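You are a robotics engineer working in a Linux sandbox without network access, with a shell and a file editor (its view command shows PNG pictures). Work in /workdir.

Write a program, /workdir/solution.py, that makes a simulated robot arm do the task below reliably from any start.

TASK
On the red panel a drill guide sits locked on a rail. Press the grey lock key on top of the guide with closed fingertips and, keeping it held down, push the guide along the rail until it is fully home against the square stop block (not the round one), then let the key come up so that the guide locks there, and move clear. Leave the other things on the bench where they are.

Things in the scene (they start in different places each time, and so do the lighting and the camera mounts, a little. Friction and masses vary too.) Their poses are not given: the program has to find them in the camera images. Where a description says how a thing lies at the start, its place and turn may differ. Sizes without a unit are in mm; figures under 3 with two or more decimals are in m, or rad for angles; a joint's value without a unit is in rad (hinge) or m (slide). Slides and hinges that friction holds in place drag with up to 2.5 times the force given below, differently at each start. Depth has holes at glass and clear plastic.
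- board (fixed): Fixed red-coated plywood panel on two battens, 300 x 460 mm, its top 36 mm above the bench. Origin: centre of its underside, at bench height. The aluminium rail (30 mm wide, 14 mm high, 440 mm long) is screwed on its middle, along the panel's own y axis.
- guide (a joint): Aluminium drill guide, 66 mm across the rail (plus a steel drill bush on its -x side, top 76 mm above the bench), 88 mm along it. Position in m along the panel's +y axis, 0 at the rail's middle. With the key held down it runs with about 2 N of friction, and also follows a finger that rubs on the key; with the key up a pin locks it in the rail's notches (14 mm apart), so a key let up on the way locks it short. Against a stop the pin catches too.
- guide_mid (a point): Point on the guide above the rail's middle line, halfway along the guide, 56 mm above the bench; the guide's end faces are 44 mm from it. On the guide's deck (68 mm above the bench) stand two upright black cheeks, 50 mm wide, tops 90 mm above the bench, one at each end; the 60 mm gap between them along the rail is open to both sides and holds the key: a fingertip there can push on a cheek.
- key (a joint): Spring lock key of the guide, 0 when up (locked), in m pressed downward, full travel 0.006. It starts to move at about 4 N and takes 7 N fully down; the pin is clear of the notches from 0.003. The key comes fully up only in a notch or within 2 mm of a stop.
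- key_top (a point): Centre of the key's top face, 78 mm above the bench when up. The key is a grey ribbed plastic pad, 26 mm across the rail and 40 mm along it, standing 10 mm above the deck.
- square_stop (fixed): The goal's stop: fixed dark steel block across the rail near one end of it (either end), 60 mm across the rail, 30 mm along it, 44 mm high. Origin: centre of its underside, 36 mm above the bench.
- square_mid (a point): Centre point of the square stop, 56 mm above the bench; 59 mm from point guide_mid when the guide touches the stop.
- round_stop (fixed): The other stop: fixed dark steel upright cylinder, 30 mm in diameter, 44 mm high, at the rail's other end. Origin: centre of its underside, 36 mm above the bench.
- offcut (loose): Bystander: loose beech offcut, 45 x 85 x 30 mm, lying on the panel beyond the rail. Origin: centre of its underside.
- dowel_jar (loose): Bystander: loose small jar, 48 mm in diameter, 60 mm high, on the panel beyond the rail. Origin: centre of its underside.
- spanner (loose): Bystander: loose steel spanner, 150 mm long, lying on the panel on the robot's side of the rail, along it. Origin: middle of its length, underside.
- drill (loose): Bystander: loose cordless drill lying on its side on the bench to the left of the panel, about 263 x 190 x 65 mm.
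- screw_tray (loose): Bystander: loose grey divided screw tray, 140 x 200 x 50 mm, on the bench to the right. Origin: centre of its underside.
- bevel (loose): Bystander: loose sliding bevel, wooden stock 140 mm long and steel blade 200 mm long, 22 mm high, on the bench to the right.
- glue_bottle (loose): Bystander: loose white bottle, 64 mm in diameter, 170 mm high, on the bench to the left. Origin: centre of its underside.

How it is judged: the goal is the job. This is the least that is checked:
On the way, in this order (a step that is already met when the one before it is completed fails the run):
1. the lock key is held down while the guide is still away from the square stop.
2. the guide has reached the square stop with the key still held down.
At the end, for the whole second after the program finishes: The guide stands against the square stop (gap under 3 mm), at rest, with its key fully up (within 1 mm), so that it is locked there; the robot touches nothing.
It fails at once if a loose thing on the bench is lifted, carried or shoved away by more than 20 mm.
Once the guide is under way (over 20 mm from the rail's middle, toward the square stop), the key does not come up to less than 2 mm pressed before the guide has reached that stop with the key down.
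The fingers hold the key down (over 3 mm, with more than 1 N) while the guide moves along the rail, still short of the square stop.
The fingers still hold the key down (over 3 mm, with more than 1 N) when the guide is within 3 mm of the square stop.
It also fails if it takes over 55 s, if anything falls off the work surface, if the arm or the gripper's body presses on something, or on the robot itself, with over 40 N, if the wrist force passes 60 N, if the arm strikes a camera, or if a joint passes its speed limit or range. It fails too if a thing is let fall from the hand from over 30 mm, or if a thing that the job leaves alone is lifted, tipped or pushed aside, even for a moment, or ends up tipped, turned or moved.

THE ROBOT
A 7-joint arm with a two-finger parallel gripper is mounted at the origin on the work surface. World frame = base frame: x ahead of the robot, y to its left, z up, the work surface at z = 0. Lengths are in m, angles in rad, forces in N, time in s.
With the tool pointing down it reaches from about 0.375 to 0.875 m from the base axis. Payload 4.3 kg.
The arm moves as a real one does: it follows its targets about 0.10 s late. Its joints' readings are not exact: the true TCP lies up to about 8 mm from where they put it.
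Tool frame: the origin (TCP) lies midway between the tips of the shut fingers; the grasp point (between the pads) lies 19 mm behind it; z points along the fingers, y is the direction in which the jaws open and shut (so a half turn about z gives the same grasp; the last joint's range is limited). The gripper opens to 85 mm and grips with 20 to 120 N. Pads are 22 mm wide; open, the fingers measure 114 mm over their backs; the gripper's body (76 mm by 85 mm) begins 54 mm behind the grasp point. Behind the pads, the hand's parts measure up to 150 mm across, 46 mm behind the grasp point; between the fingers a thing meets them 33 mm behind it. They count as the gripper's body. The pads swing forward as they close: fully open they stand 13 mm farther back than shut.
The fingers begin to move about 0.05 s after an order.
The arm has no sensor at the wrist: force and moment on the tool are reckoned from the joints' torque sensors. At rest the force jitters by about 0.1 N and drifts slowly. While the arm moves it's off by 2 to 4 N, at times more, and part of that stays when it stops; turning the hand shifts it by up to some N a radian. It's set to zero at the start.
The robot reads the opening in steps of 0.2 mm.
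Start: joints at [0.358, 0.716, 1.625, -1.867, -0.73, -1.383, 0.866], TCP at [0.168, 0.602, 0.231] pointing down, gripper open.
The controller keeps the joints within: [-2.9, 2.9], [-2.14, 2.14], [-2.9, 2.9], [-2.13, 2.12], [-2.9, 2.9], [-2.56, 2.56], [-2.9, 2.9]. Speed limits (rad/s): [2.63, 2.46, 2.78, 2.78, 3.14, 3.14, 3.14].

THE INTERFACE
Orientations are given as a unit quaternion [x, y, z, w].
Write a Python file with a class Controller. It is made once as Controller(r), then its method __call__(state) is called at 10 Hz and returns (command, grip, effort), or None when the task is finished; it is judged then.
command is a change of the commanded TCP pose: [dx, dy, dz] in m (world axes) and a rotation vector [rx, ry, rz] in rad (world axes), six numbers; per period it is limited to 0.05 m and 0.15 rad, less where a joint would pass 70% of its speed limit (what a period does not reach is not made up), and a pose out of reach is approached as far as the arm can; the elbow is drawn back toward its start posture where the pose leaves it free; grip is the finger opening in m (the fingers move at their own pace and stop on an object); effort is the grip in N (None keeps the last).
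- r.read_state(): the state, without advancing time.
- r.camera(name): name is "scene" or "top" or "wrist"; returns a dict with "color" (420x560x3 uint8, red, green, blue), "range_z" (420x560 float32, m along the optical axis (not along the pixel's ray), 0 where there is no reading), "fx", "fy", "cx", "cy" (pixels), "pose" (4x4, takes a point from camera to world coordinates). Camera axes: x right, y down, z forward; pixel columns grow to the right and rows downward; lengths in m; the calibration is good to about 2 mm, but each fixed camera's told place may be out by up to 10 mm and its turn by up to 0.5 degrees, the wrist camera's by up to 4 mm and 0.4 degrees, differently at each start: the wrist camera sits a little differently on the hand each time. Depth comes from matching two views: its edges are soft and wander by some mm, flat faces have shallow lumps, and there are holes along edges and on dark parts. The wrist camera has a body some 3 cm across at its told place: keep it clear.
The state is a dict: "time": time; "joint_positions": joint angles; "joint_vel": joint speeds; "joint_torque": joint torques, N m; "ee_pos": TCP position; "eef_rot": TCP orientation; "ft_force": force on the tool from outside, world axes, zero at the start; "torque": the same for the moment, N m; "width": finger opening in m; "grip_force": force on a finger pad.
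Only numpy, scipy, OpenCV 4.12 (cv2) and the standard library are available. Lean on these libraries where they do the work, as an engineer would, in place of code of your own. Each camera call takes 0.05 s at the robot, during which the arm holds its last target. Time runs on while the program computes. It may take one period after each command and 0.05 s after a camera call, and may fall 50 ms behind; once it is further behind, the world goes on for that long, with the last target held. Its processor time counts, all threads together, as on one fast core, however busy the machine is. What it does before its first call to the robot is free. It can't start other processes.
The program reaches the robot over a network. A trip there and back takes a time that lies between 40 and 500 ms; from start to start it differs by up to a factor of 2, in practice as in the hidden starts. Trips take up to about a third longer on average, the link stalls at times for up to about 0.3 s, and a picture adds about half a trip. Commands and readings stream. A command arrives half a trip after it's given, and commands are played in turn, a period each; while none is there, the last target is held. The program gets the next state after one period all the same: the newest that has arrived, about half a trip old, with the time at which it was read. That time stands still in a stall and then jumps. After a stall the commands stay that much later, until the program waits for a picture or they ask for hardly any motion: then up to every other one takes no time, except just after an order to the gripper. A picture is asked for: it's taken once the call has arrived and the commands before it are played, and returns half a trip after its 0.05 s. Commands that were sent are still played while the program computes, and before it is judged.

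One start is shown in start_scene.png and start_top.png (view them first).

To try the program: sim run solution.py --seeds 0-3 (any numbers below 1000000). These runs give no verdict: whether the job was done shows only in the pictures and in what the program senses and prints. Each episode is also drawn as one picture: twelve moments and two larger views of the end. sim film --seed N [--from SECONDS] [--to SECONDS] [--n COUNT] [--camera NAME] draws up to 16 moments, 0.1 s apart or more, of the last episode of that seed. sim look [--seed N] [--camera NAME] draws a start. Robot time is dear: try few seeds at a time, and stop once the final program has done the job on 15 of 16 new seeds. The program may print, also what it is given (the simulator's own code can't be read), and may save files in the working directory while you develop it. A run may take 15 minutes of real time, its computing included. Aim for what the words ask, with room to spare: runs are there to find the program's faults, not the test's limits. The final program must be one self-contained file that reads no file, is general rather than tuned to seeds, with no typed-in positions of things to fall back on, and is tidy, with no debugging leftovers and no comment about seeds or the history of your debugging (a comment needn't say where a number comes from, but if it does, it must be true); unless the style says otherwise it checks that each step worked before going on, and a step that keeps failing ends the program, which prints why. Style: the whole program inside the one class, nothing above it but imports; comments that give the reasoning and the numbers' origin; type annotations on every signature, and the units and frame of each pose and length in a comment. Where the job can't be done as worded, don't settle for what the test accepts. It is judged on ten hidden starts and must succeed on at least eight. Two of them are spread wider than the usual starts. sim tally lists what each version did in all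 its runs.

View /workdir/start_scene.png

View /workdir/start_top.png

```bash
cd /workdir; ls -la; sim --help; sim run --help; sim look --help; sim film --help; nproc; python3 -c "import numpy, scipy, cv2; print(numpy.__version__, scipy.__version__, cv2.__version__)"
```

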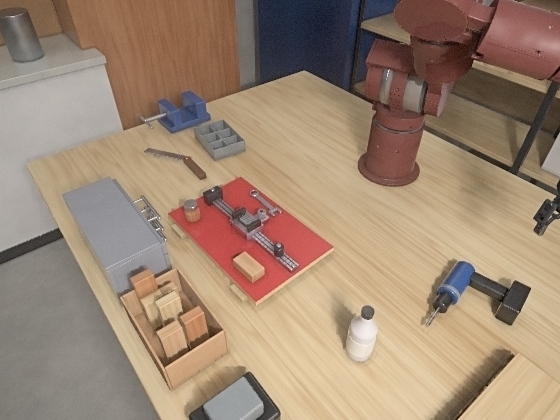

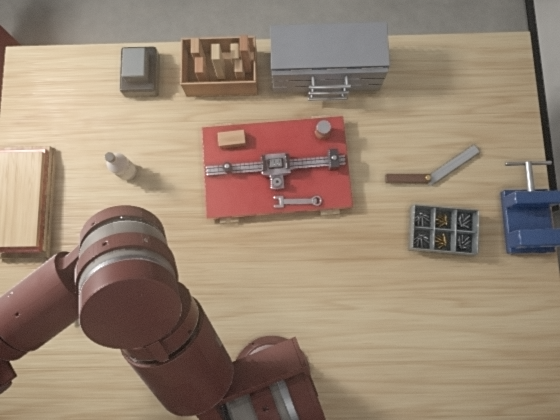

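```text
total 636
drwxr-xr-x  3 agent agent   4096 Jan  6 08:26 .
drwxr-xr-x 23 root  root    4096 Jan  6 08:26 ..
drwxr-xr-x  2 agent agent   4096 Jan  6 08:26 pics
-rw-r--r--  1 agent agent 348030 Jan  1  1970 start_scene.png
-rw-r--r--  1 agent agent 290386 Jan  1  1970 start_top.png
usage: sim [-h] {run,look,film,tally} ...

positional arguments:
  {run,look,film,tally}

options:
  -h, --help            show this help message and exit
usage: sim run [-h] [--seeds SEEDS] [--film] program

positional arguments:
  program

options:
  -h, --help     show this help message and exit
  --seeds SEEDS
  --film
usage: sim look [-h] [--seed SEED] [--camera CAMERA]

options:
  -h, --help       show this help message and exit
  --seed SEED
  --camera CAMERA
usage: sim film [-h] [--seed SEED] [--from START] [--to STOP] [--n N]
                [--camera CAMERA]

options:
  -h, --help       show this help message and exit
  --seed SEED
  --from START
  --to STOP
  --n N
  --camera CAMERA
4
2.3.5 1.16.1 4.12.0
```

```bash
cd /workdir; mkdir -p data; cat > probe.py <<'E'
import numpy as np, pickle, time
from scipy.spatial.transform import Rotation as R
class Controller:
    def __init__(s,r):
        s.r=r; s.d={}
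        st=r.read_state(); print(st)
        for n in ('top','scene','wrist'):
            s.d[n]=r.camera(n); print(n,r.read_state()['time']); print(np.round(s.d[n]['pose'],3), s.d[n]['fx'])
        s.d['st']=st
        print(R.from_quat(st['eef_rot']).as_matrix())
        pickle.dump(s.d,open('data/p0_%d.pkl'%int(time.time()*10%1e6),'wb'))
    def __call__(s,st):
        return None
E
sim run probe.py --seeds 0-2; ls data pics
```

```text
seed 0: ran (2.22 s)
  peaks (forces smoothed over 0.04 s; joint_speed as a share of its limit): {'wrist_N': 0.04, 'joint_speed': 0.0}
  printed:
    {'time': 0.0, 'joint_positions': array([ 0.35759751,  0.71621599,  1.62431912, -1.86708112, -0.72986116,
           -1.38330689,  0.86590532]), 'joint_vel': array([-1.29751276e-03, -4.81956118e-04, -1.09134953e-03,  4.03240304e-05,
            5.28907623e-04,  2.06785427e-03,  2.70827084e-04]), 'joint_torque': array([-4.98650736e-02, -8.75415216e+01,  2.64096715e+01,  2.37939245e+01,
           -1.67664340e+00, -1.37847856e-03,  5.65173079e-03]), 'ee_pos': array([0.16776123, 0.6018403 , 0.23090817]), 'eef_rot': array([ 7.96384787e-01,  6.04790147e-01, -3.71957206e-04,  1.04499442e-04]), 'ft_force': array([0., 0., 0.]), 'torque': array([-0.00428245, -0.00277005, -0.00644148]), 'grip_force': 0.0, 'width': 0.0854}
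    top 0.2083
    [[-0.01  -0.983  0.181  0.238]
     [-1.     0.01  -0.002 -0.045]
     [ 0.    -0.181 -0.984  1.568]
     [ 0.     0.     0.     1.   ]] 494.72256658678515
    scene 0.5167
    [[-0.789  0.409 -0.457  1.094]
     [ 0.614  0.54  -0.576  0.729]
     [ 0.011 -0.735 -0.678  0.96 ]
     [ 0.     0.     0.     1.   ]] 405.01503100622244
    wrist 0.8083
    [[ 0.963 -0.254 -0.086  0.173]
     [-0.268 -0.914 -0.305  0.685]
     [-0.001  0.317 -0.948  0.373]
     [ 0.     0.     0.     1.   ]] 371.9121934983611
    [[ 2.68457479e-01  9.63291422e-01 -4.66041655e-04]
     [ 9.63291267e-01 -2.68457734e-01 -6.16355638e-04]
     [-7.18842586e-04 -2.83468575e-04 -9.99999701e-01]]
seed 1: ran (2.06 s)
  peaks (forces smoothed over 0.04 s; joint_speed as a share of its limit): {'wrist_N': 0.04, 'joint_speed': 0.0}
  printed:
    {'time': 0.0, 'joint_positions': array([ 0.35760081,  0.71621902,  1.62431451, -1.86708441, -0.72986022,
           -1.38329815,  0.86589879]), 'joint_vel': array([-1.10390828e-03,  9.72993830e-06,  1.43459691e-03,  1.18567863e-03,
            6.95099012e-04,  1.06289588e-03,  6.50133545e-04]), 'joint_torque': array([-4.90385767e-02, -8.75353717e+01,  2.64126280e+01,  2.38012453e+01,
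           -1.67116512e+00,  9.83522362e-04,  5.55543955e-03]), 'ee_pos': array([0.16775833, 0.60184076, 0.23090483]), 'eef_rot': array([ 7.96382266e-01,  6.04793466e-01, -3.74329997e-04,  1.02335136e-04]), 'ft_force': array([0., 0., 0.]), 'torque': array([ 0.00635652, -0.01454342,  0.00430282]), 'grip_force': 0.0, 'width': 0.0854}
    top 0.1917
    [[-0.02  -0.982  0.186  0.214]
     [-1.     0.021  0.003 -0.033]
     [-0.007 -0.186 -0.983  1.587]
     [ 0.     0.     0.     1.   ]] 494.72256658678515
    scene 0.4083
    [[-0.778  0.419 -0.468  1.099]
     [ 0.628  0.527 -0.573  0.706]
     [ 0.006 -0.74  -0.673  0.92 ]
     [ 0.     0.     0.     1.   ]] 405.01503100622244
    wrist 0.65
    [[ 0.963 -0.254 -0.086  0.173]
     [-0.268 -0.914 -0.305  0.685]
     [-0.001  0.317 -0.948  0.373]
     [ 0.     0.     0.     1.   ]] 371.9121934983611
    [[ 2.68449448e-01  9.63293658e-01 -4.72436299e-04]
     [ 9.63293504e-01 -2.68449707e-01 -6.15780447e-04]
     [-7.20002785e-04 -2.89788897e-04 -9.99999699e-01]]
seed 2: ran (2.08 s)
  peaks (forces smoothed over 0.04 s; joint_speed as a share of its limit): {'wrist_N': 0.04, 'joint_speed': 0.0}
  printed:
    {'time': 0.0, 'joint_positions': array([ 0.35760526,  0.71621913,  1.62431664, -1.86708143, -0.72986382,
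           -1.3832955 ,  0.86590099]), 'joint_vel': array([ 0.00085176,  0.00053797,  0.00079855, -0.00092488,  0.00053166,
            0.00038735,  0.00024088]), 'joint_torque': array([-4.99760205e-02, -8.75410166e+01,  2.64034364e+01,  2.37938575e+01,
           -1.67495856e+00, -9.61092102e-04, -1.00038220e-03]), 'ee_pos': array([0.16775557, 0.60184483, 0.23090646]), 'eef_rot': array([ 7.96381491e-01,  6.04794487e-01, -3.72100327e-04,  9.93290155e-05]), 'ft_force': array([0., 0., 0.]), 'torque': array([ 0.00160087,  0.00835183, -0.00454872]), 'grip_force': 0.0, 'width': 0.0854}
    top 0.25
    [[ 0.011 -0.983  0.186  0.229]
     [-1.    -0.015 -0.018 -0.018]
     [ 0.021 -0.185 -0.982  1.598]
     [ 0.     0.     0.     1.   ]] 494.72256658678515
    scene 0.4833
    [[-0.782  0.426 -0.455  1.111]
     [ 0.623  0.515 -0.589  0.74 ]
     [-0.017 -0.744 -0.668  0.941]
     [ 0.     0.     0.     1.   ]] 405.01503100622244
    wrist 0.6917
    [[ 0.963 -0.254 -0.086  0.173]
     [-0.268 -0.914 -0.305  0.685]
     [-0.001  0.317 -0.948  0.373]
     [ 0.     0.     0.     1.   ]] 371.9121934983611
    [[ 2.68446979e-01  9.63294345e-01 -4.72520345e-04]
     [ 9.63294198e-01 -2.68447236e-01 -6.08296032e-04]
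     [-7.12814908e-04 -2.91880874e-04 -9.99999703e-01]]
3 run
data:
p0_240479.pkl
p0_240480.pkl

pics:
```

```bash
cd /workdir; ls -R . | head -30; cat > v.py <<'E'
import pickle,glob,cv2,numpy as np
def cloud(c):
    z=c['range_z'];v,u=np.indices(z.shape)
    P=np.stack([(u-c['cx'])*z/c['fx'],(v-c['cy'])*z/c['fy'],z],-1)
    return P@c['pose'][:3,:3].T+c['pose'][:3,3]
def hm(c,lo=0,hi=.1):
    h=cloud(c)[...,2]; im=cv2.applyColorMap(np.uint8(np.clip((h-lo)/(hi-lo),0,1)*255),cv2.COLORMAP_TURBO); im[c['range_z']==0]=0; return im
if __name__=='__main__':
  rows=[]
  for f in sorted(glob.glob('data/p0*')):
    d=pickle.load(open(f,'rb'));c=d['top']
    rows.append(np.hstack([cv2.resize(i[90:250,180:390],None,fx=3.5,fy=3.5) for i in (c['color'][...,::-1],hm(c))]))
  cv2.imwrite('a.png',np.vstack(rows))
  cv2.imwrite('b.png',np.hstack([d['wrist']['color'][...,::-1],hm(d['wrist'])]))
E
python3 v.py
```

View /workdir/a.png

View /workdir/b.png

```text
.:
data
pics
probe.py
start_scene.png
start_top.png

./data:
p0_240479.pkl
p0_240480.pkl

./pics:
```

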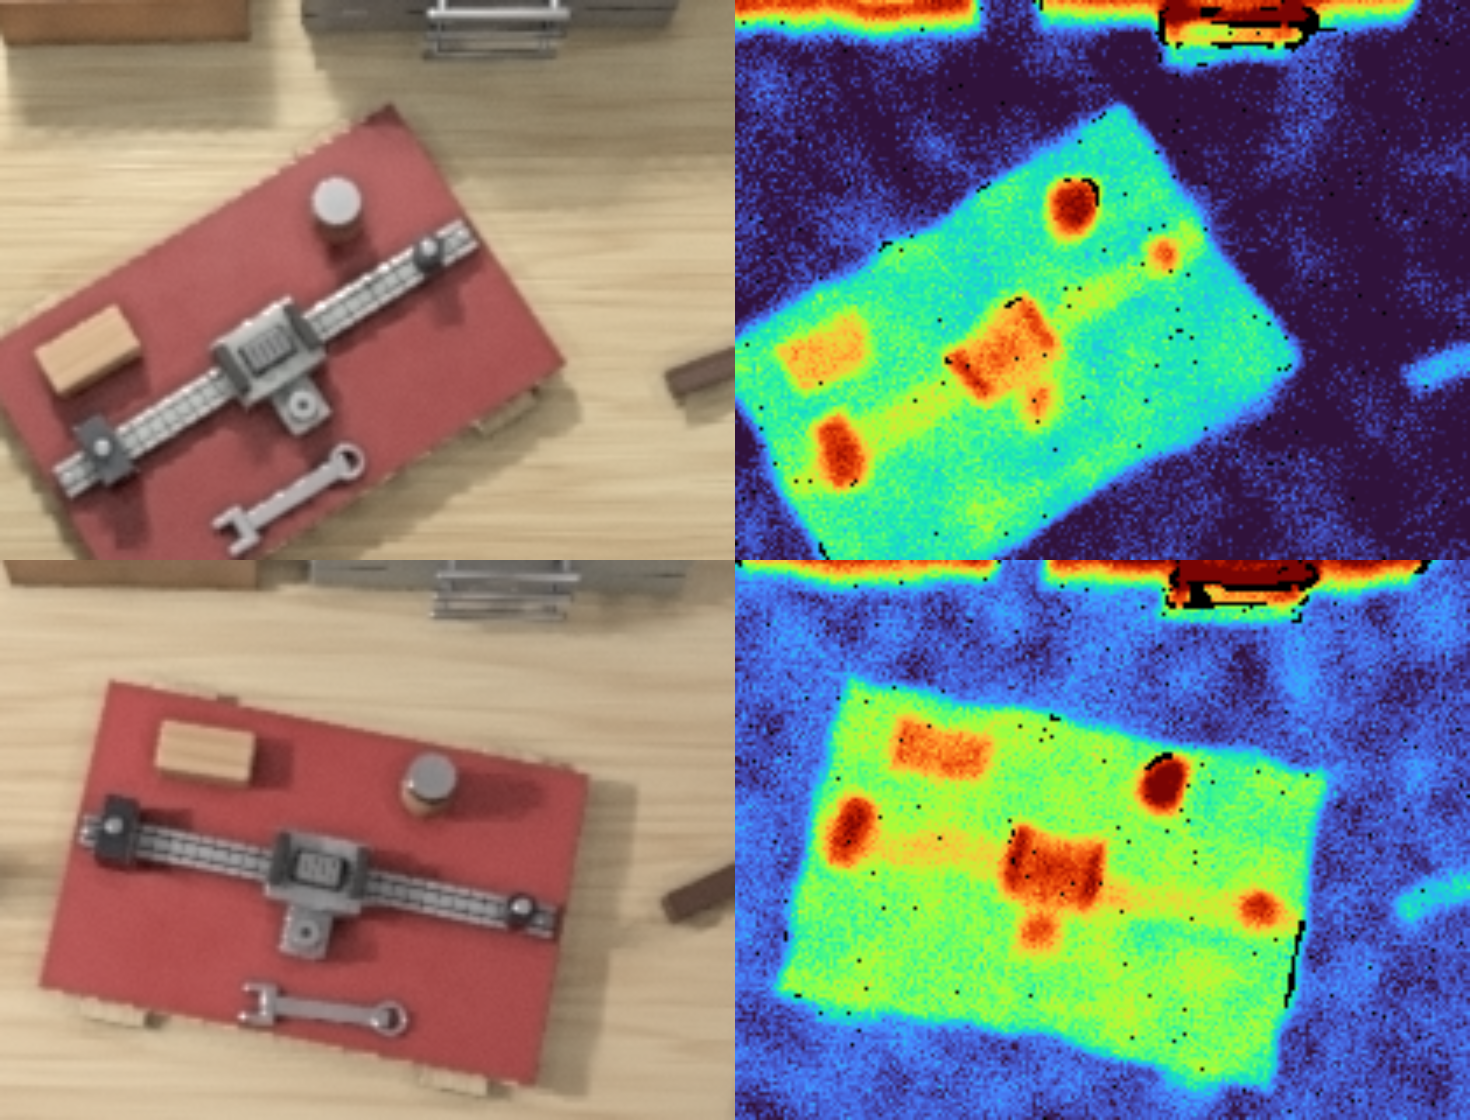

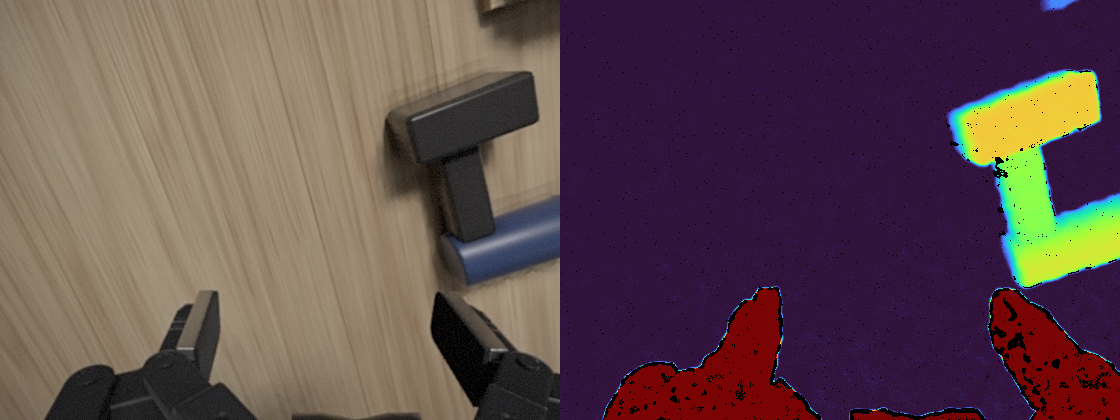

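```bash
cd /workdir; cat > probe.py <<'E'
import numpy as np, pickle, time, cv2, os
from scipy.spatial.transform import Rotation as R
def cloud(c):
    z=c['range_z'];v,u=np.indices(z.shape)
    P=np.stack([(u-c['cx'])*z/c['fx'],(v-c['cy'])*z/c['fy'],z],-1)
    return P@c['pose'][:3,:3].T+c['pose'][:3,3]
class Controller:
    def __init__(s,r):
        s.r=r; s.d={}; s.g=s.job(); s.grip=0.0; s.log=[]
    def move(s,p,yaw,T):
        p0=s.st['ee_pos']; Rt=R.from_euler('z',yaw)*R.from_euler('x',np.pi)
        rv=(Rt*R.from_quat(s.st['eef_rot']).inv()).as_rotvec()
        n=int(T*10); w=np.diff(0.5-0.5*np.cos(np.linspace(0,np.pi,n+1)))
        for k in w: yield np.r_[(p-p0)*k,rv*k]
        for k in range(8): yield np.zeros(6)
        print(s.st['time'],'err',np.round(s.st['ee_pos']-p,4),np.round(s.st['joint_positions'],2),np.round(s.st['ft_force'],1),(Rt*R.from_quat(s.st['eef_rot']).inv()).as_rotvec().round(4))
    def job(s):
        c=s.d['top']=s.r.camera('top'); s.d['scene']=s.r.camera('scene')
        P=cloud(c); col=c['color'].astype(float)
        m=(col[...,0]>1.6*col[...,1])&(col[...,0]>1.5*col[...,2])&(abs(P[...,2]-.036)<.02)&(c['range_z']>0)
        n,l,stt,_=cv2.connectedComponentsWithStats(cv2.morphologyEx(np.uint8(m),cv2.MORPH_CLOSE,np.ones((13,13))))
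        m&=l==1+np.argmax(stt[1:,4])
        (x,y),(w,h),a=cv2.minAreaRect(P[m][:,:2].astype(np.float32))
        a=np.radians(a+(90 if w>h else 0))+np.pi/2; a%=np.pi
        print(x,y,w,h,np.degrees(a))
        ax=np.array([np.cos(a),np.sin(a),0])
        yield from s.move(np.array([x,y,.30]),a,3)
        s.d['w1']=s.r.camera('wrist'); s.d['s1']=s.st
        yield from s.move(np.array([x,y,.15])-.02*ax,a,1.5)
        s.d['w2']=s.r.camera('wrist'); s.d['s2']=s.st
        s.d['log']=s.log
        pickle.dump(s.d,open('data/p1_%d.pkl'%int(x*1e5),'wb'))
    def __call__(s,st):
        s.st=st; c=next(s.g,None); s.log.append((st,c))
        return None if c is None else (c,s.grip,80)
E
sim run probe.py --seeds 3-5; cat > v2.py <<'E'
from v import *
rows=[]
for f in sorted(glob.glob('data/p1*')):
    d=pickle.load(open(f,'rb'))
    rows.append(np.hstack([d['w1']['color'][...,::-1],hm(d['w1']),d['w2']['color'][...,::-1],hm(d['w2'],.03,.1)]))
cv2.imwrite('a.png',np.vstack(rows))
E
python3 v2.py
```

View /workdir/a.png

```text
seed 3: ran (8.37 s)
  peaks (forces smoothed over 0.04 s; joint_speed as a share of its limit): {'wrist_N': 4.97, 'joint_speed': 0.7}
  printed:
    0.5543633103370667 0.023982912302017212 0.30658042430877686 0.4607050120830536 99.4215784072876
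    4.1583 err [-0.0064  0.0078 -0.0013] [-0.84  0.25  1.3  -1.9  -0.27 -1.19 -1.18] [-1.7 -0.1 -1.7] [0.0079 0.     0.0024]
    6.7417 err [-0.0009 -0.0002 -0.0008] [-0.75  0.51  1.17 -2.08 -0.59 -0.94 -0.99] [-0.5  1.2 -0.3] [ 0.0005 -0.0021 -0.0001]
seed 4: ran (8.43 s)
  peaks (forces smoothed over 0.04 s; joint_speed as a share of its limit): {'wrist_N': 3.84, 'joint_speed': 0.67}
  printed:
    0.5820934772491455 -0.02807915210723877 0.46121716499328613 0.3014208674430847 51.35258483886722
    4.1667 err [-0.0013  0.0018 -0.0002] [-0.9   0.35  1.29 -1.82 -0.35 -1.25 -0.4 ] [2.  2.7 0.8] [ 0.0008 -0.0008 -0.002 ]
    6.8583 err [-0.0002  0.     -0.0001] [-0.87  0.56  1.24 -2.06 -0.64 -0.99 -0.19] [1.8 1.  1.2] [ 0.0004 -0.0005  0.0001]
seed 5: ran (8.62 s)
  peaks (forces smoothed over 0.04 s; joint_speed as a share of its limit): {'wrist_N': 2.46, 'joint_speed': 0.71}
  printed:
    0.517941415309906 0.002727195620536804 0.45868077874183655 0.3005383312702179 88.66365051269536
    4.3333 err [-0.0032  0.0045 -0.0013] [-0.64  0.17  0.93 -1.91 -0.16 -1.14 -1.2 ] [-0.2 -2.2  0.6] [ 0.0046 -0.001  -0.0006]
    6.9583 err [-0.0003  0.0002 -0.0001] [-0.57  0.39  0.83 -2.1  -0.4  -0.81 -1.04] [ 0.6 -0.3  1. ] [ 0.0005 -0.0007  0.    ]
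seed 3 drawn, picture: /workdir/pics/film_6_3.png
seed 4 drawn, picture: /workdir/pics/film_6_4.png
seed 5 drawn, picture: /workdir/pics/film_6_5.png
3 run
```

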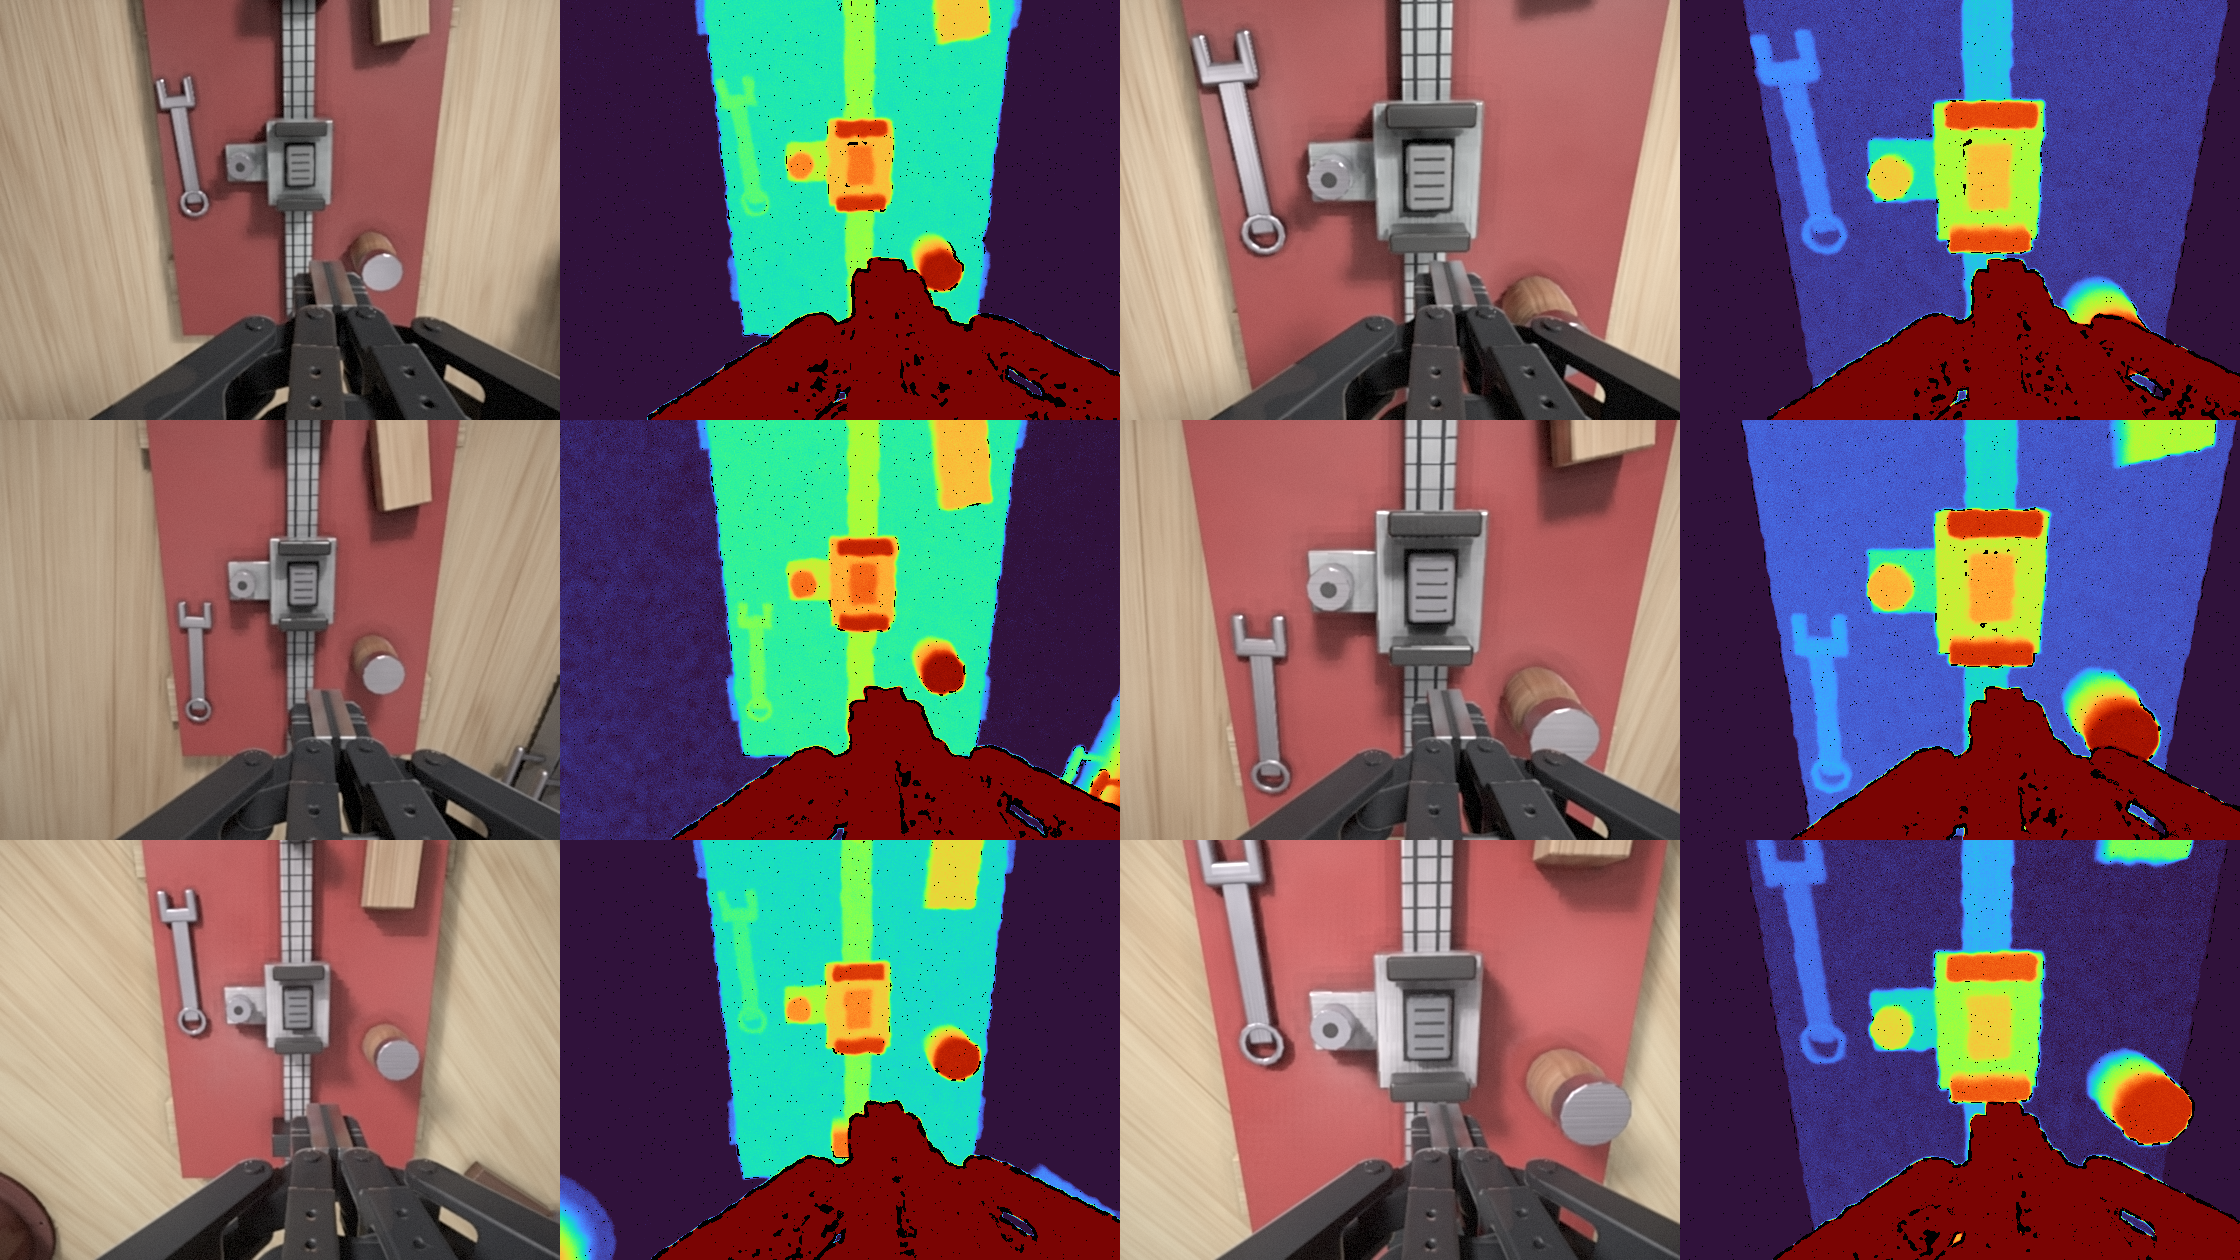

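```bash
cd /workdir; cat > kin.py <<'E'
import pickle,glob,numpy as np
from scipy.spatial.transform import Rotation as R
from scipy.optimize import least_squares
L=[s for f in glob.glob('data/p1*') for s,c in pickle.load(open(f,'rb'))['log']]
Q=np.array([s['joint_positions'] for s in L]);P=np.array([s['ee_pos'] for s in L]);O=R.from_quat([s['eef_rot'] for s in L])
import itertools
def rots(Q,ax):
    r=R.identity(len(Q));out=[]
    for i in range(7):
        r=r*R.from_rotvec(Q[:,i:i+1]*ax[i]);out.append(r)
    return out
best=[]
for sg in itertools.product([1,-1],repeat=6):
    ax=np.array([[0,0,1],[0,1,0]]*4)[:7]*np.r_[1,sg][:,None]
    d=rots(Q,ax)[-1].inv()*O
    best.append(((d*d.mean().inv()).magnitude().std(),sg,d.mean().as_rotvec()))
best.sort(key=lambda a:a[0]);print(best[:3])
ax=np.array([[0,0,1],[0,1,0]]*4)[:7]*np.r_[1,best[0][1]][:,None]
rs=rots(Q,ax)
A=np.concatenate([np.tile(np.eye(3),(len(Q),1,1))]+[r.as_matrix() for r in rs],2).reshape(-1,24)
x=np.linalg.lstsq(A,P.ravel(),rcond=1e-5)[0];print(x.reshape(-1,3).round(4),np.abs(A@x-P.ravel()).max())
pickle.dump((ax,x.reshape(-1,3),best[0][2]),open('kin.pkl','wb'))
E
python3 kin.py
```

View /workdir/pics/film_6_5.png

```text
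[(np.float64(1.548095072026066e-16), (1, 1, -1, 1, -1, 1), array([1.99126811e-17, 1.39512400e-15, 3.14153997e+00])), (np.float64(0.01202279275061172), (-1, 1, 1, 1, 1, 1), array([1.00220730e-02, 3.02259153e-03, 3.14152253e+00])), (np.float64(0.09152354174483139), (1, 1, 1, -1, 1, 1), array([-0.09699703, -0.18176525,  2.84955779]))]
[[-0.     -0.      0.1823]
 [ 0.      0.0552  0.1823]
 [-0.      0.0553  0.2461]
 [-0.     -0.045   0.2461]
 [ 0.     -0.045   0.1956]
 [-0.     -0.0346  0.1956]
 [ 0.     -0.0346  0.1864]
 [ 0.     -0.      0.1864]] 2.456368441983159e-15
```

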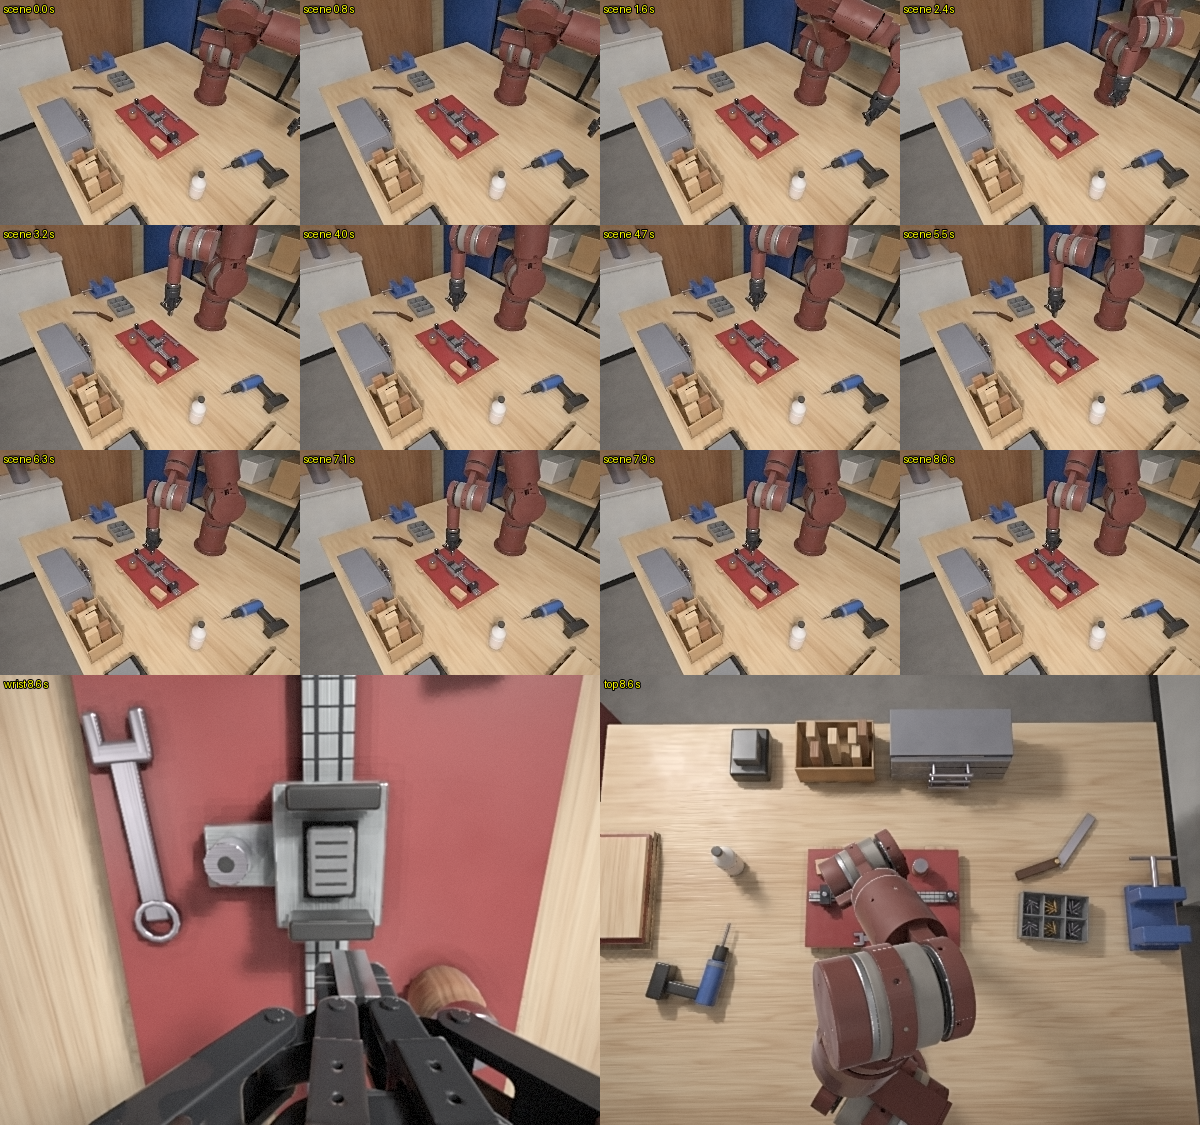

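```bash
cd /workdir; cat > kin2.py <<'E'
import pickle,numpy as np
from scipy.spatial.transform import Rotation as R
from scipy.optimize import least_squares
ax,L,r0=pickle.load(open('kin.pkl','rb'))
def fk(q):
    r=R.identity();p=L[0].copy()
    for i in range(7):
        r=r*R.from_rotvec(q[i]*ax[i]);p+=r.apply(L[i+1])
    return p,r*R.from_rotvec(r0)
if __name__=='__main__':
 for tilt in (0,.1,.2):
  for q3 in (1.6,1.2,.8,.4,0,-.4,-.8):
    def Q(x): return np.array([x[0],x[1],q3,-2.13,x[2],x[3],0])
    def f(x):
        p,r=fk(Q(x));return np.r_[p[1],p[2]-.072,r.apply([0,0,1])[:2]+[tilt,0]]
    s=least_squares(f,[-.5,.5,-.4,-.8]);print(tilt,q3,fk(Q(s.x))[0].round(3),Q(s.x).round(2),s.cost<1e-9)
E
python3 kin2.py
cat > v3.py <<'E'
from v import *
from scipy.spatial.transform import Rotation as R
ims=[]
for f in sorted(glob.glob('data/p1*')):
  d=pickle.load(open(f,'rb'))
  for k in '12':
    c=d['w'+k];s=d['s'+k];P=cloud(c);T=(P-s['ee_pos'])@R.from_quat(s['eef_rot']).as_matrix()
    m=(c['range_z']>0)&(abs(T[...,0])<.025)&(abs(T[...,1])<.03)&(T[...,2]<.015)&(T[...,2]>-.045)
    p=T[m]
    if k=='2':
        im=np.zeros((600,1000,3),np.uint8)
        for q in p:
            cv2.circle(im,(int(250+q[1]*1e4),int(450+q[2]*1e4)),1,(255,255,255));cv2.circle(im,(int(750+q[0]*1e4),int(450+q[2]*1e4)),1,(255,255,255))
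        for x in (250,750): cv2.line(im,(x,0),(x,600),(0,0,255))
        cv2.line(im,(0,450),(1000,450),(0,0,255)); 
        ims.append(np.hstack([im,cv2.resize(c['color'][240:340,280:380,::-1],(600,600),interpolation=cv2.INTER_CUBIC)]))
    tip=np.percentile(p[:,2],99.5);b=p[(p[:,2]>tip-.014)&(p[:,2]<tip-.003)]
    print(f,k,tip.round(4),np.median(b[:,0]).round(4),np.percentile(b[:,1],[2,98]).round(4))
    col=c['color'].astype(float)
    m=(col[...,0]>1.6*col[...,1])&(col[...,0]>1.5*col[...,2])&(abs(P[...,2]-.036)<.015)&(c['range_z']>0)
    p=P[m];print('plane',np.linalg.lstsq(np.c_[p[:,:2]-s['ee_pos'][:2],np.ones(len(p))],p[:,2])[0].round(4))
cv2.imwrite('a.png',np.vstack(ims))
E
python3 v3.py
```

View /workdir/a.png

```text
0 1.6 [0.59  0.    0.072] [-0.95  1.02  1.6  -2.13 -1.08 -1.31  0.  ] True
0 1.2 [0.57  0.    0.072] [-0.77  0.72  1.2  -2.13 -0.87 -0.93  0.  ] True
0 0.8 [0.537 0.    0.072] [-0.51  0.57  0.8  -2.13 -0.64 -0.7   0.  ] True
0 0.4 [0.49  0.    0.072] [-0.21  0.51  0.4  -2.13 -0.37 -0.56  0.  ] True
0 0 [0.432 0.    0.072] [ 0.11  0.52  0.   -2.13 -0.   -0.49  0.  ] True
0 -0.4 [0.369 0.    0.072] [ 0.42  0.61 -0.4  -2.13  0.49 -0.49  0.  ] True
0 -0.8 [ 0.317 -0.     0.072] [ 0.66  0.8  -0.8  -2.13  1.   -0.65  0.  ] True
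0.1 1.6 [0.55  0.    0.072] [-0.94  1.01  1.6  -2.13 -0.97 -1.35  0.  ] True
0.1 1.2 [0.529 0.    0.072] [-0.77  0.71  1.2  -2.13 -0.76 -0.98  0.  ] True
0.1 0.8 [0.495 0.    0.072] [-0.51  0.56  0.8  -2.13 -0.54 -0.78  0.  ] True
0.1 0.4 [0.449 0.    0.072] [-0.21  0.51  0.4  -2.13 -0.29 -0.66  0.  ] True
0.1 0 [ 0.394 -0.     0.072] [ 0.11  0.53  0.   -2.13  0.02 -0.58  0.  ] True
0.1 -0.4 [0.335 0.    0.072] [ 0.42  0.62 -0.4  -2.13  0.44 -0.58  0.  ] True
0.1 -0.8 [ 0.284 -0.     0.072] [ 0.67  0.82 -0.8  -2.13  0.92 -0.72  0.  ] True
0.2 1.6 [0.512 0.    0.072] [-0.94  1.    1.6  -2.13 -0.88 -1.39  0.  ] True
0.2 1.2 [0.489 0.    0.072] [-0.76  0.71  1.2  -2.13 -0.68 -1.05  0.  ] True
0.2 0.8 [0.454 0.    0.072] [-0.5   0.57  0.8  -2.13 -0.47 -0.86  0.  ] True
0.2 0.4 [ 0.409 -0.     0.072] [-0.2   0.52  0.4  -2.13 -0.24 -0.74  0.  ] True
0.2 0 [0.357 0.    0.072] [ 0.11  0.54  0.   -2.13  0.04 -0.67  0.  ] True
0.2 -0.4 [ 0.301 -0.     0.072] [ 0.42  0.63 -0.4  -2.13  0.41 -0.66  0.  ] True
0.2 -0.8 [ 0.251 -0.     0.072] [ 0.67  0.85 -0.8  -2.13  0.86 -0.79  0.  ] True
data/p1_51794.pkl 1 0.0085 0.0106 [-0.0107  0.0209]
plane [-0.0007  0.0023  0.0343]
data/p1_51794.pkl 2 0.0085 0.0113 [-0.0114  0.0198]
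plane [-0.001   0.0012  0.0341]
data/p1_55436.pkl 1 0.0081 0.0074 [-0.0158  0.0174]
plane [-0.0037 -0.0004  0.0369]
data/p1_55436.pkl 2 0.0084 0.0066 [-0.0122  0.021 ]
plane [-0.0042 -0.0018  0.0372]
data/p1_58209.pkl 1 0.0079 0.0097 [-0.0118  0.0211]
plane [-0.0034  0.0005  0.0319]
data/p1_58209.pkl 2 0.0105 0.0092 [-0.0118  0.0184]
plane [-0.0048  0.0005  0.0322]
```

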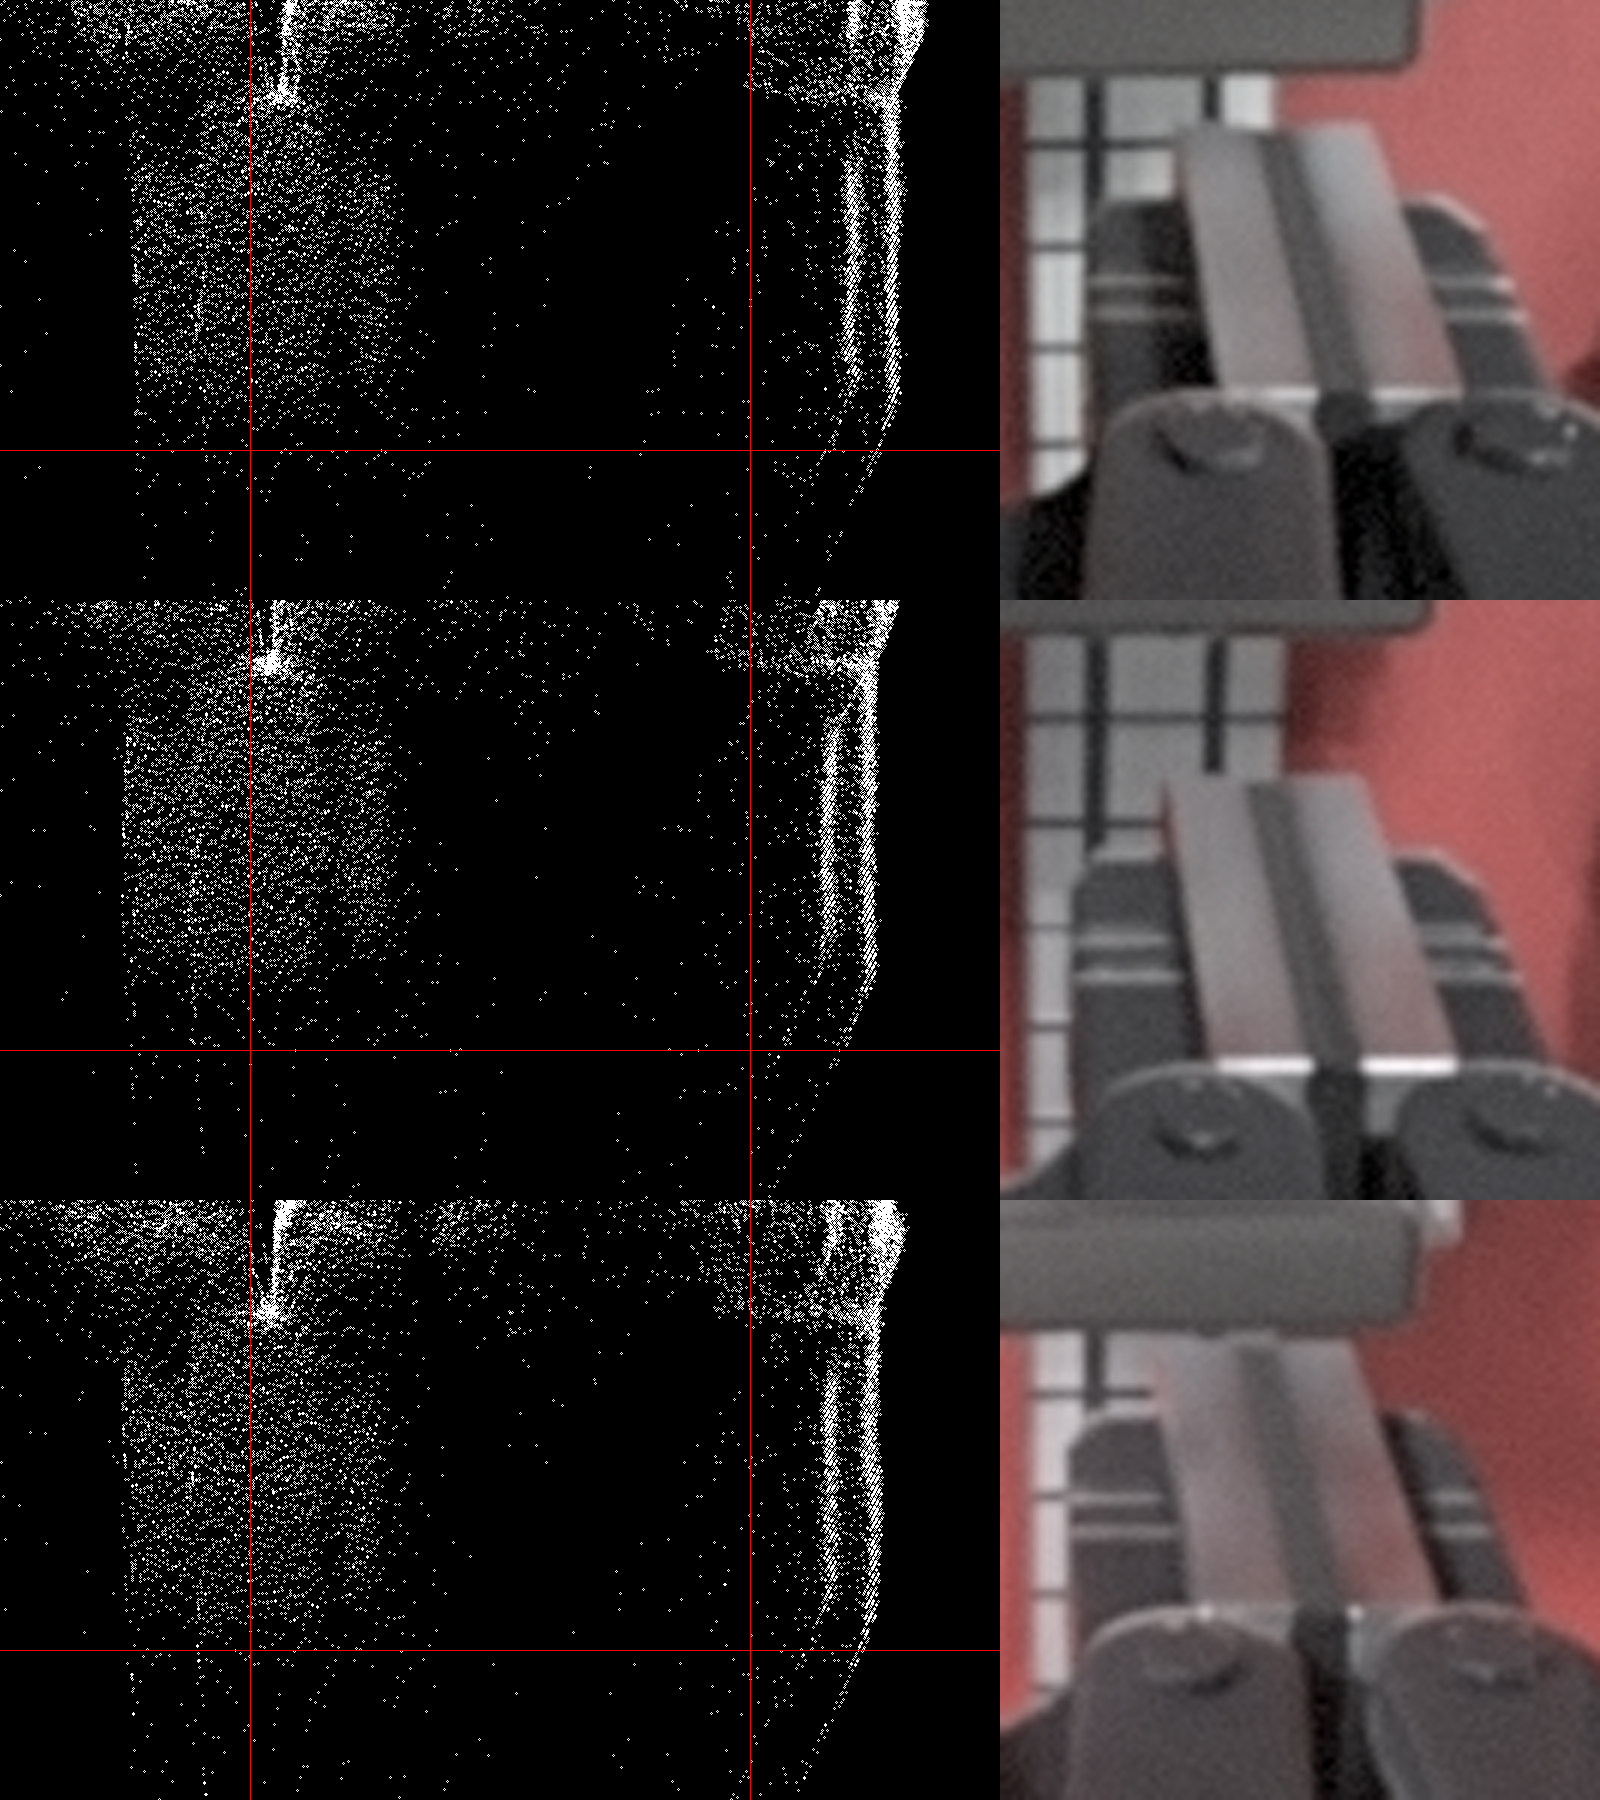

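```bash
cd /workdir; cat > base.py <<'E'
from collections.abc import Generator
from typing import Any

import cv2
import numpy as np
from scipy.spatial.transform import Rotation


class Controller:
    PANEL_SIZE = (0.300, 0.460)
    PANEL_Z = 0.036
    UP = np.array([0.0, 0.0, 1.0])
    def __init__(self, r):
        self.r = r
        self.job = self._job()
        self.mount_error = np.zeros(3)

    def __call__(self, state):
        self.state = state
        command = next(self.job, None)
        return None if command is None else (command, 0.0, 120.0)

    def _look(self, name):
        shot = self.r.camera(name)
        row, col = np.nonzero(shot["range_z"] > 0)
        z = shot["range_z"][row, col]
        local = np.column_stack([(col - shot["cx"]) * z / shot["fx"], (row - shot["cy"]) * z / shot["fy"], z])
        points = local @ shot["pose"][:3, :3].T + shot["pose"][:3, 3]
        rgb = shot["color"][row, col].astype(np.float32)
        red = (rgb[:, 0] > 1.45 * rgb[:, 1]) & (rgb[:, 1] < 1.25 * rgb[:, 2] + 5) & (np.abs(points[:, 2] - self.PANEL_Z) < 0.03)
        return points, red

    @staticmethod
    def _largest_cluster(xy, cell, bridge=1):
        index = ((xy - xy.min(axis=0)) / cell).astype(int)
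        grid = np.zeros(index.max(axis=0) + 1, np.uint8)
        grid[index[:, 0], index[:, 1]] = 1
        _, labels = cv2.connectedComponents(cv2.dilate(grid, np.ones((bridge, bridge), np.uint8)))
        label = labels[index[:, 0], index[:, 1]]
        return label == np.bincount(label).argmax()

    def _rail_frame(self, points, red, origin, along):
        across = np.cross(self.UP, along)
        local = (points - origin) @ np.array([along, across, self.UP]).T
        panel = local[red][::5]
        design = np.column_stack([panel[:, :2], np.ones(len(panel))])
        keep = np.abs(panel[:, 2] - np.median(panel[:, 2])) < 0.008
        plane = np.linalg.lstsq(design[keep], panel[keep, 2], rcond=None)[0]
        local[:, 2] -= local[:, :2] @ plane[:2] + plane[2]
        return local, plane

    def _survey(self, name):
        points, red = self._look(name)
        red[red] = self._largest_cluster(points[red, :2], 0.005, 9)
        rect = cv2.minAreaRect(points[red, :2].astype(np.float32))
        yaw = np.radians(rect[2] + (90 if rect[1][0] < rect[1][1] else 0)) % np.pi
        along = np.array([np.cos(yaw), np.sin(yaw), 0.0])
        centre = np.array([*rect[0], self.PANEL_Z])
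        u, v, h = self._rail_frame(points, red, centre, along)[0].T
        tall = (np.abs(v) < 0.04) & (h > 0.027) & (h < 0.07)
        ends = [u[tall & (np.abs(u - side * 0.175) < 0.055)] for side in (1, -1)]
        ends.sort(key=len, reverse=True)
        guide = u[tall & (np.abs(u) < 0.12)]
        print(name, centre.round(3), np.round(rect[1], 3), np.degrees(yaw).round(1), [(len(e), np.median(e).round(4)) for e in ends], len(guide), np.median(guide).round(4))
        return along, centre + np.median(guide) * along, [centre + np.median(e) * along for e in ends]

    def _step(self, delta, turn=np.zeros(3)):
        self.target = self.target + delta
        return np.r_[delta, turn]

    def _wait(self, n):
        for _ in range(n):
            yield np.zeros(6)

    def _move(self, goal, speed=0.2):
        start = self.state["ee_pos"]
        self.target = start.copy()
        turn = (self.hand * Rotation.from_quat(self.state["eef_rot"]).inv()).as_rotvec()
        n = int(max(4, 10*np.linalg.norm(goal - start) / speed))
        for share in np.diff(0.5 - 0.5 * np.cos(np.linspace(0, np.pi, n + 1))):
            yield self._step(share * (goal - start), share * turn)
        yield from self._wait(8)
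        print(self.state['time'], 'err', (self.state['ee_pos']-goal).round(4), self.state['joint_positions'].round(2))
E
cat > probe.py <<'E'
import pickle
exec(open('/workdir/base.py').read())
Base=Controller
class Controller(Base):
    def __call__(s,st):
        c=Base.__call__(s,st); s.log.append((st,None if c is None else c[0],getattr(s,'target',None),s.tag))
        if c is None: pickle.dump(dict(log=s.log,d=s.d),open('data/p2_%d.pkl'%int(s.d['key'][0]*1e5),'wb'))
        return c
    log=[];d={};tag='go'
    def _job(s):
        a,g,ends=s._survey('top'); s._survey('scene')
        s.hand=Rotation.from_matrix(np.column_stack([a,np.cross(-s.UP,a),-s.UP]))
        dr=a*np.sign((ends[0]-g)@a)
        view=ends[0]-.044*dr-.045*a; view[2]=.2
        yield from s._move(view+[0,0,.08],.18)
        yield from s._move(view,.1)
        s.d['w1']=s.r.camera('wrist');s.d['s1']=s.state
        v2=g-.045*a; v2[2]=.2
        yield from s._move(v2,.15)
        s.d['w2']=s.r.camera('wrist');s.d['s2']=s.state
        P,red=s._look('wrist'); L,pl=s._rail_frame(P,red,g,a);u,v,h=L.T
        m=(abs(v)<.035)&(abs(u)<.065)&(h>.048)&(h<.062)
        key=g+np.percentile(u[m],[2,98]).mean()*a+np.percentile(v[m],[2,98]).mean()*np.cross(s.UP,a); key[2]=.036+pl[2]+.042
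        s.d.update(key=key,a=a,dr=dr,g=g,ends=ends);print(key)
        yield from s._move(key+[0,0,.03]+.008*dr,.1)
        yield from s._move(key+[0,0,.006]+.008*dr,.03)
        f0=s.state['ft_force'].copy(); s.tag='press'
        while s.state['ft_force'][2]-f0[2]<15 and s.target[2]>key[2]-.02: yield s._step(np.array([0,0,-.0003]))
        yield from s._wait(10); s.tag='slide'
        T=(ends[0]-g)@dr-.059;x=0
        while x<T+.022 and -(s.state['ft_force']-f0)@dr<25:
            d=.003 if x<T-.015 else .0005; x+=d
            yield s._step(d*dr)
        s.tag='hold';yield from s._wait(10);s.tag='lift'
        for k in range(20): yield s._step(np.array([0,0,.0007]))
        yield from s._wait(6);s.tag='go'
        yield from s._move(s.state['ee_pos']+[0,0,.04]-.003*dr,.05)
        yield from s._move(view,.1)
        s.d['w3']=s.r.camera('wrist');s.d['s3']=s.state
E
sim run probe.py --seeds 4-5
cat > pl.py <<'E'
import pickle,glob,numpy as np,sys
for f in sorted(glob.glob('data/p2*')):
    D=pickle.load(open(f,'rb'));d=D['d'];M=np.array([d['dr'],np.cross([0,0,1],d['dr']),[0,0,1]]);print(f,(d['ends'][0]-d['g'])@d['dr']-.059)
    for i,(s,c,t,tag) in enumerate(D['log']):
        if tag!='go' and i%2==0: print(tag,i,round(s['time'],2),(M@(t-d['key'])*1e3).round(1),(M@(s['ee_pos']-d['key'])*1e3).round(1),(M@s['ft_force']).round(1),s['joint_positions'][2:4].round(2),s['width'])
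E
python3 pl.py
```

```text
seed 4: stopped at 16.92 s: the force at the wrist passed 60 N (16.92 s)
  peaks (forces smoothed over 0.04 s; joint_speed as a share of its limit): {'wrist_N': 60.43, 'joint_speed': 0.82}
  printed:
    top [ 0.584 -0.029  0.036] [0.469 0.31 ] 51.3 [(189, np.float64(-0.1612)), (64, np.float64(0.1644))] 501 -0.0041
    scene [ 0.573 -0.044  0.036] [0.488 0.31 ] 51.6 [(146, np.float64(-0.1313)), (72, np.float64(0.1879))] 384 0.0138
    5.675 err [-0.      0.0023 -0.0003] [-0.67  0.21  0.57 -1.88 -0.13 -1.08 -0.95]
    7.1667 err [-0.0022 -0.0006 -0.0006] [-0.73  0.3   0.66 -2.02 -0.24 -0.9  -0.84]
    8.9333 err [ 0.0017 -0.0002  0.0007] [-0.64  0.39  0.81 -1.93 -0.34 -0.96 -0.56]
    [ 0.58527811 -0.0241357   0.07401962]
    11.15 err [ 0.      0.0004 -0.0001] [-0.54  0.58  0.8  -1.97 -0.56 -0.83 -0.33]
    12.65 err [-0.0008  0.0002 -0.0007] [-0.53  0.62  0.77 -1.99 -0.61 -0.78 -0.3 ]
seed 5: stopped at 17.94 s: the force at the wrist passed 60 N (17.94 s)
  peaks (forces smoothed over 0.04 s; joint_speed as a share of its limit): {'wrist_N': 60.04, 'joint_speed': 0.66}
  printed:
    top [0.517 0.004 0.036] [0.464 0.307] 89.0 [(183, np.float64(0.1667)), (75, np.float64(-0.1969))] 494 -0.0021
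    scene [ 0.508 -0.015  0.036] [0.487 0.325] 89.4 [(186, np.float64(0.1867)), (52, np.float64(-0.1791))] 444 0.0168
    4.7417 err [-0.0018  0.002  -0.0001] [-0.65  0.2   1.15 -1.97 -0.21 -1.1  -0.97]
    6.2167 err [-0.0006 -0.0004 -0.0001] [-0.58  0.33  1.09 -2.08 -0.37 -0.94 -0.84]
    8.1 err [ 0.0008  0.0008 -0.0001] [-0.79  0.31  1.04 -2.08 -0.34 -0.92 -1.11]
    [0.51762494 0.01473776 0.07627039]
    10.65 err [-0.0003 -0.     -0.    ] [-0.4   0.47  0.7  -2.12 -0.47 -0.71 -0.94]
    12.1417 err [-0.0005  0.0001 -0.0004] [-0.34  0.52  0.62 -2.12 -0.5  -0.65 -0.93]
seed 4 drawn, picture: /workdir/pics/film_8_4.png
seed 5 drawn, picture: /workdir/pics/film_8_5.png
2 run
```

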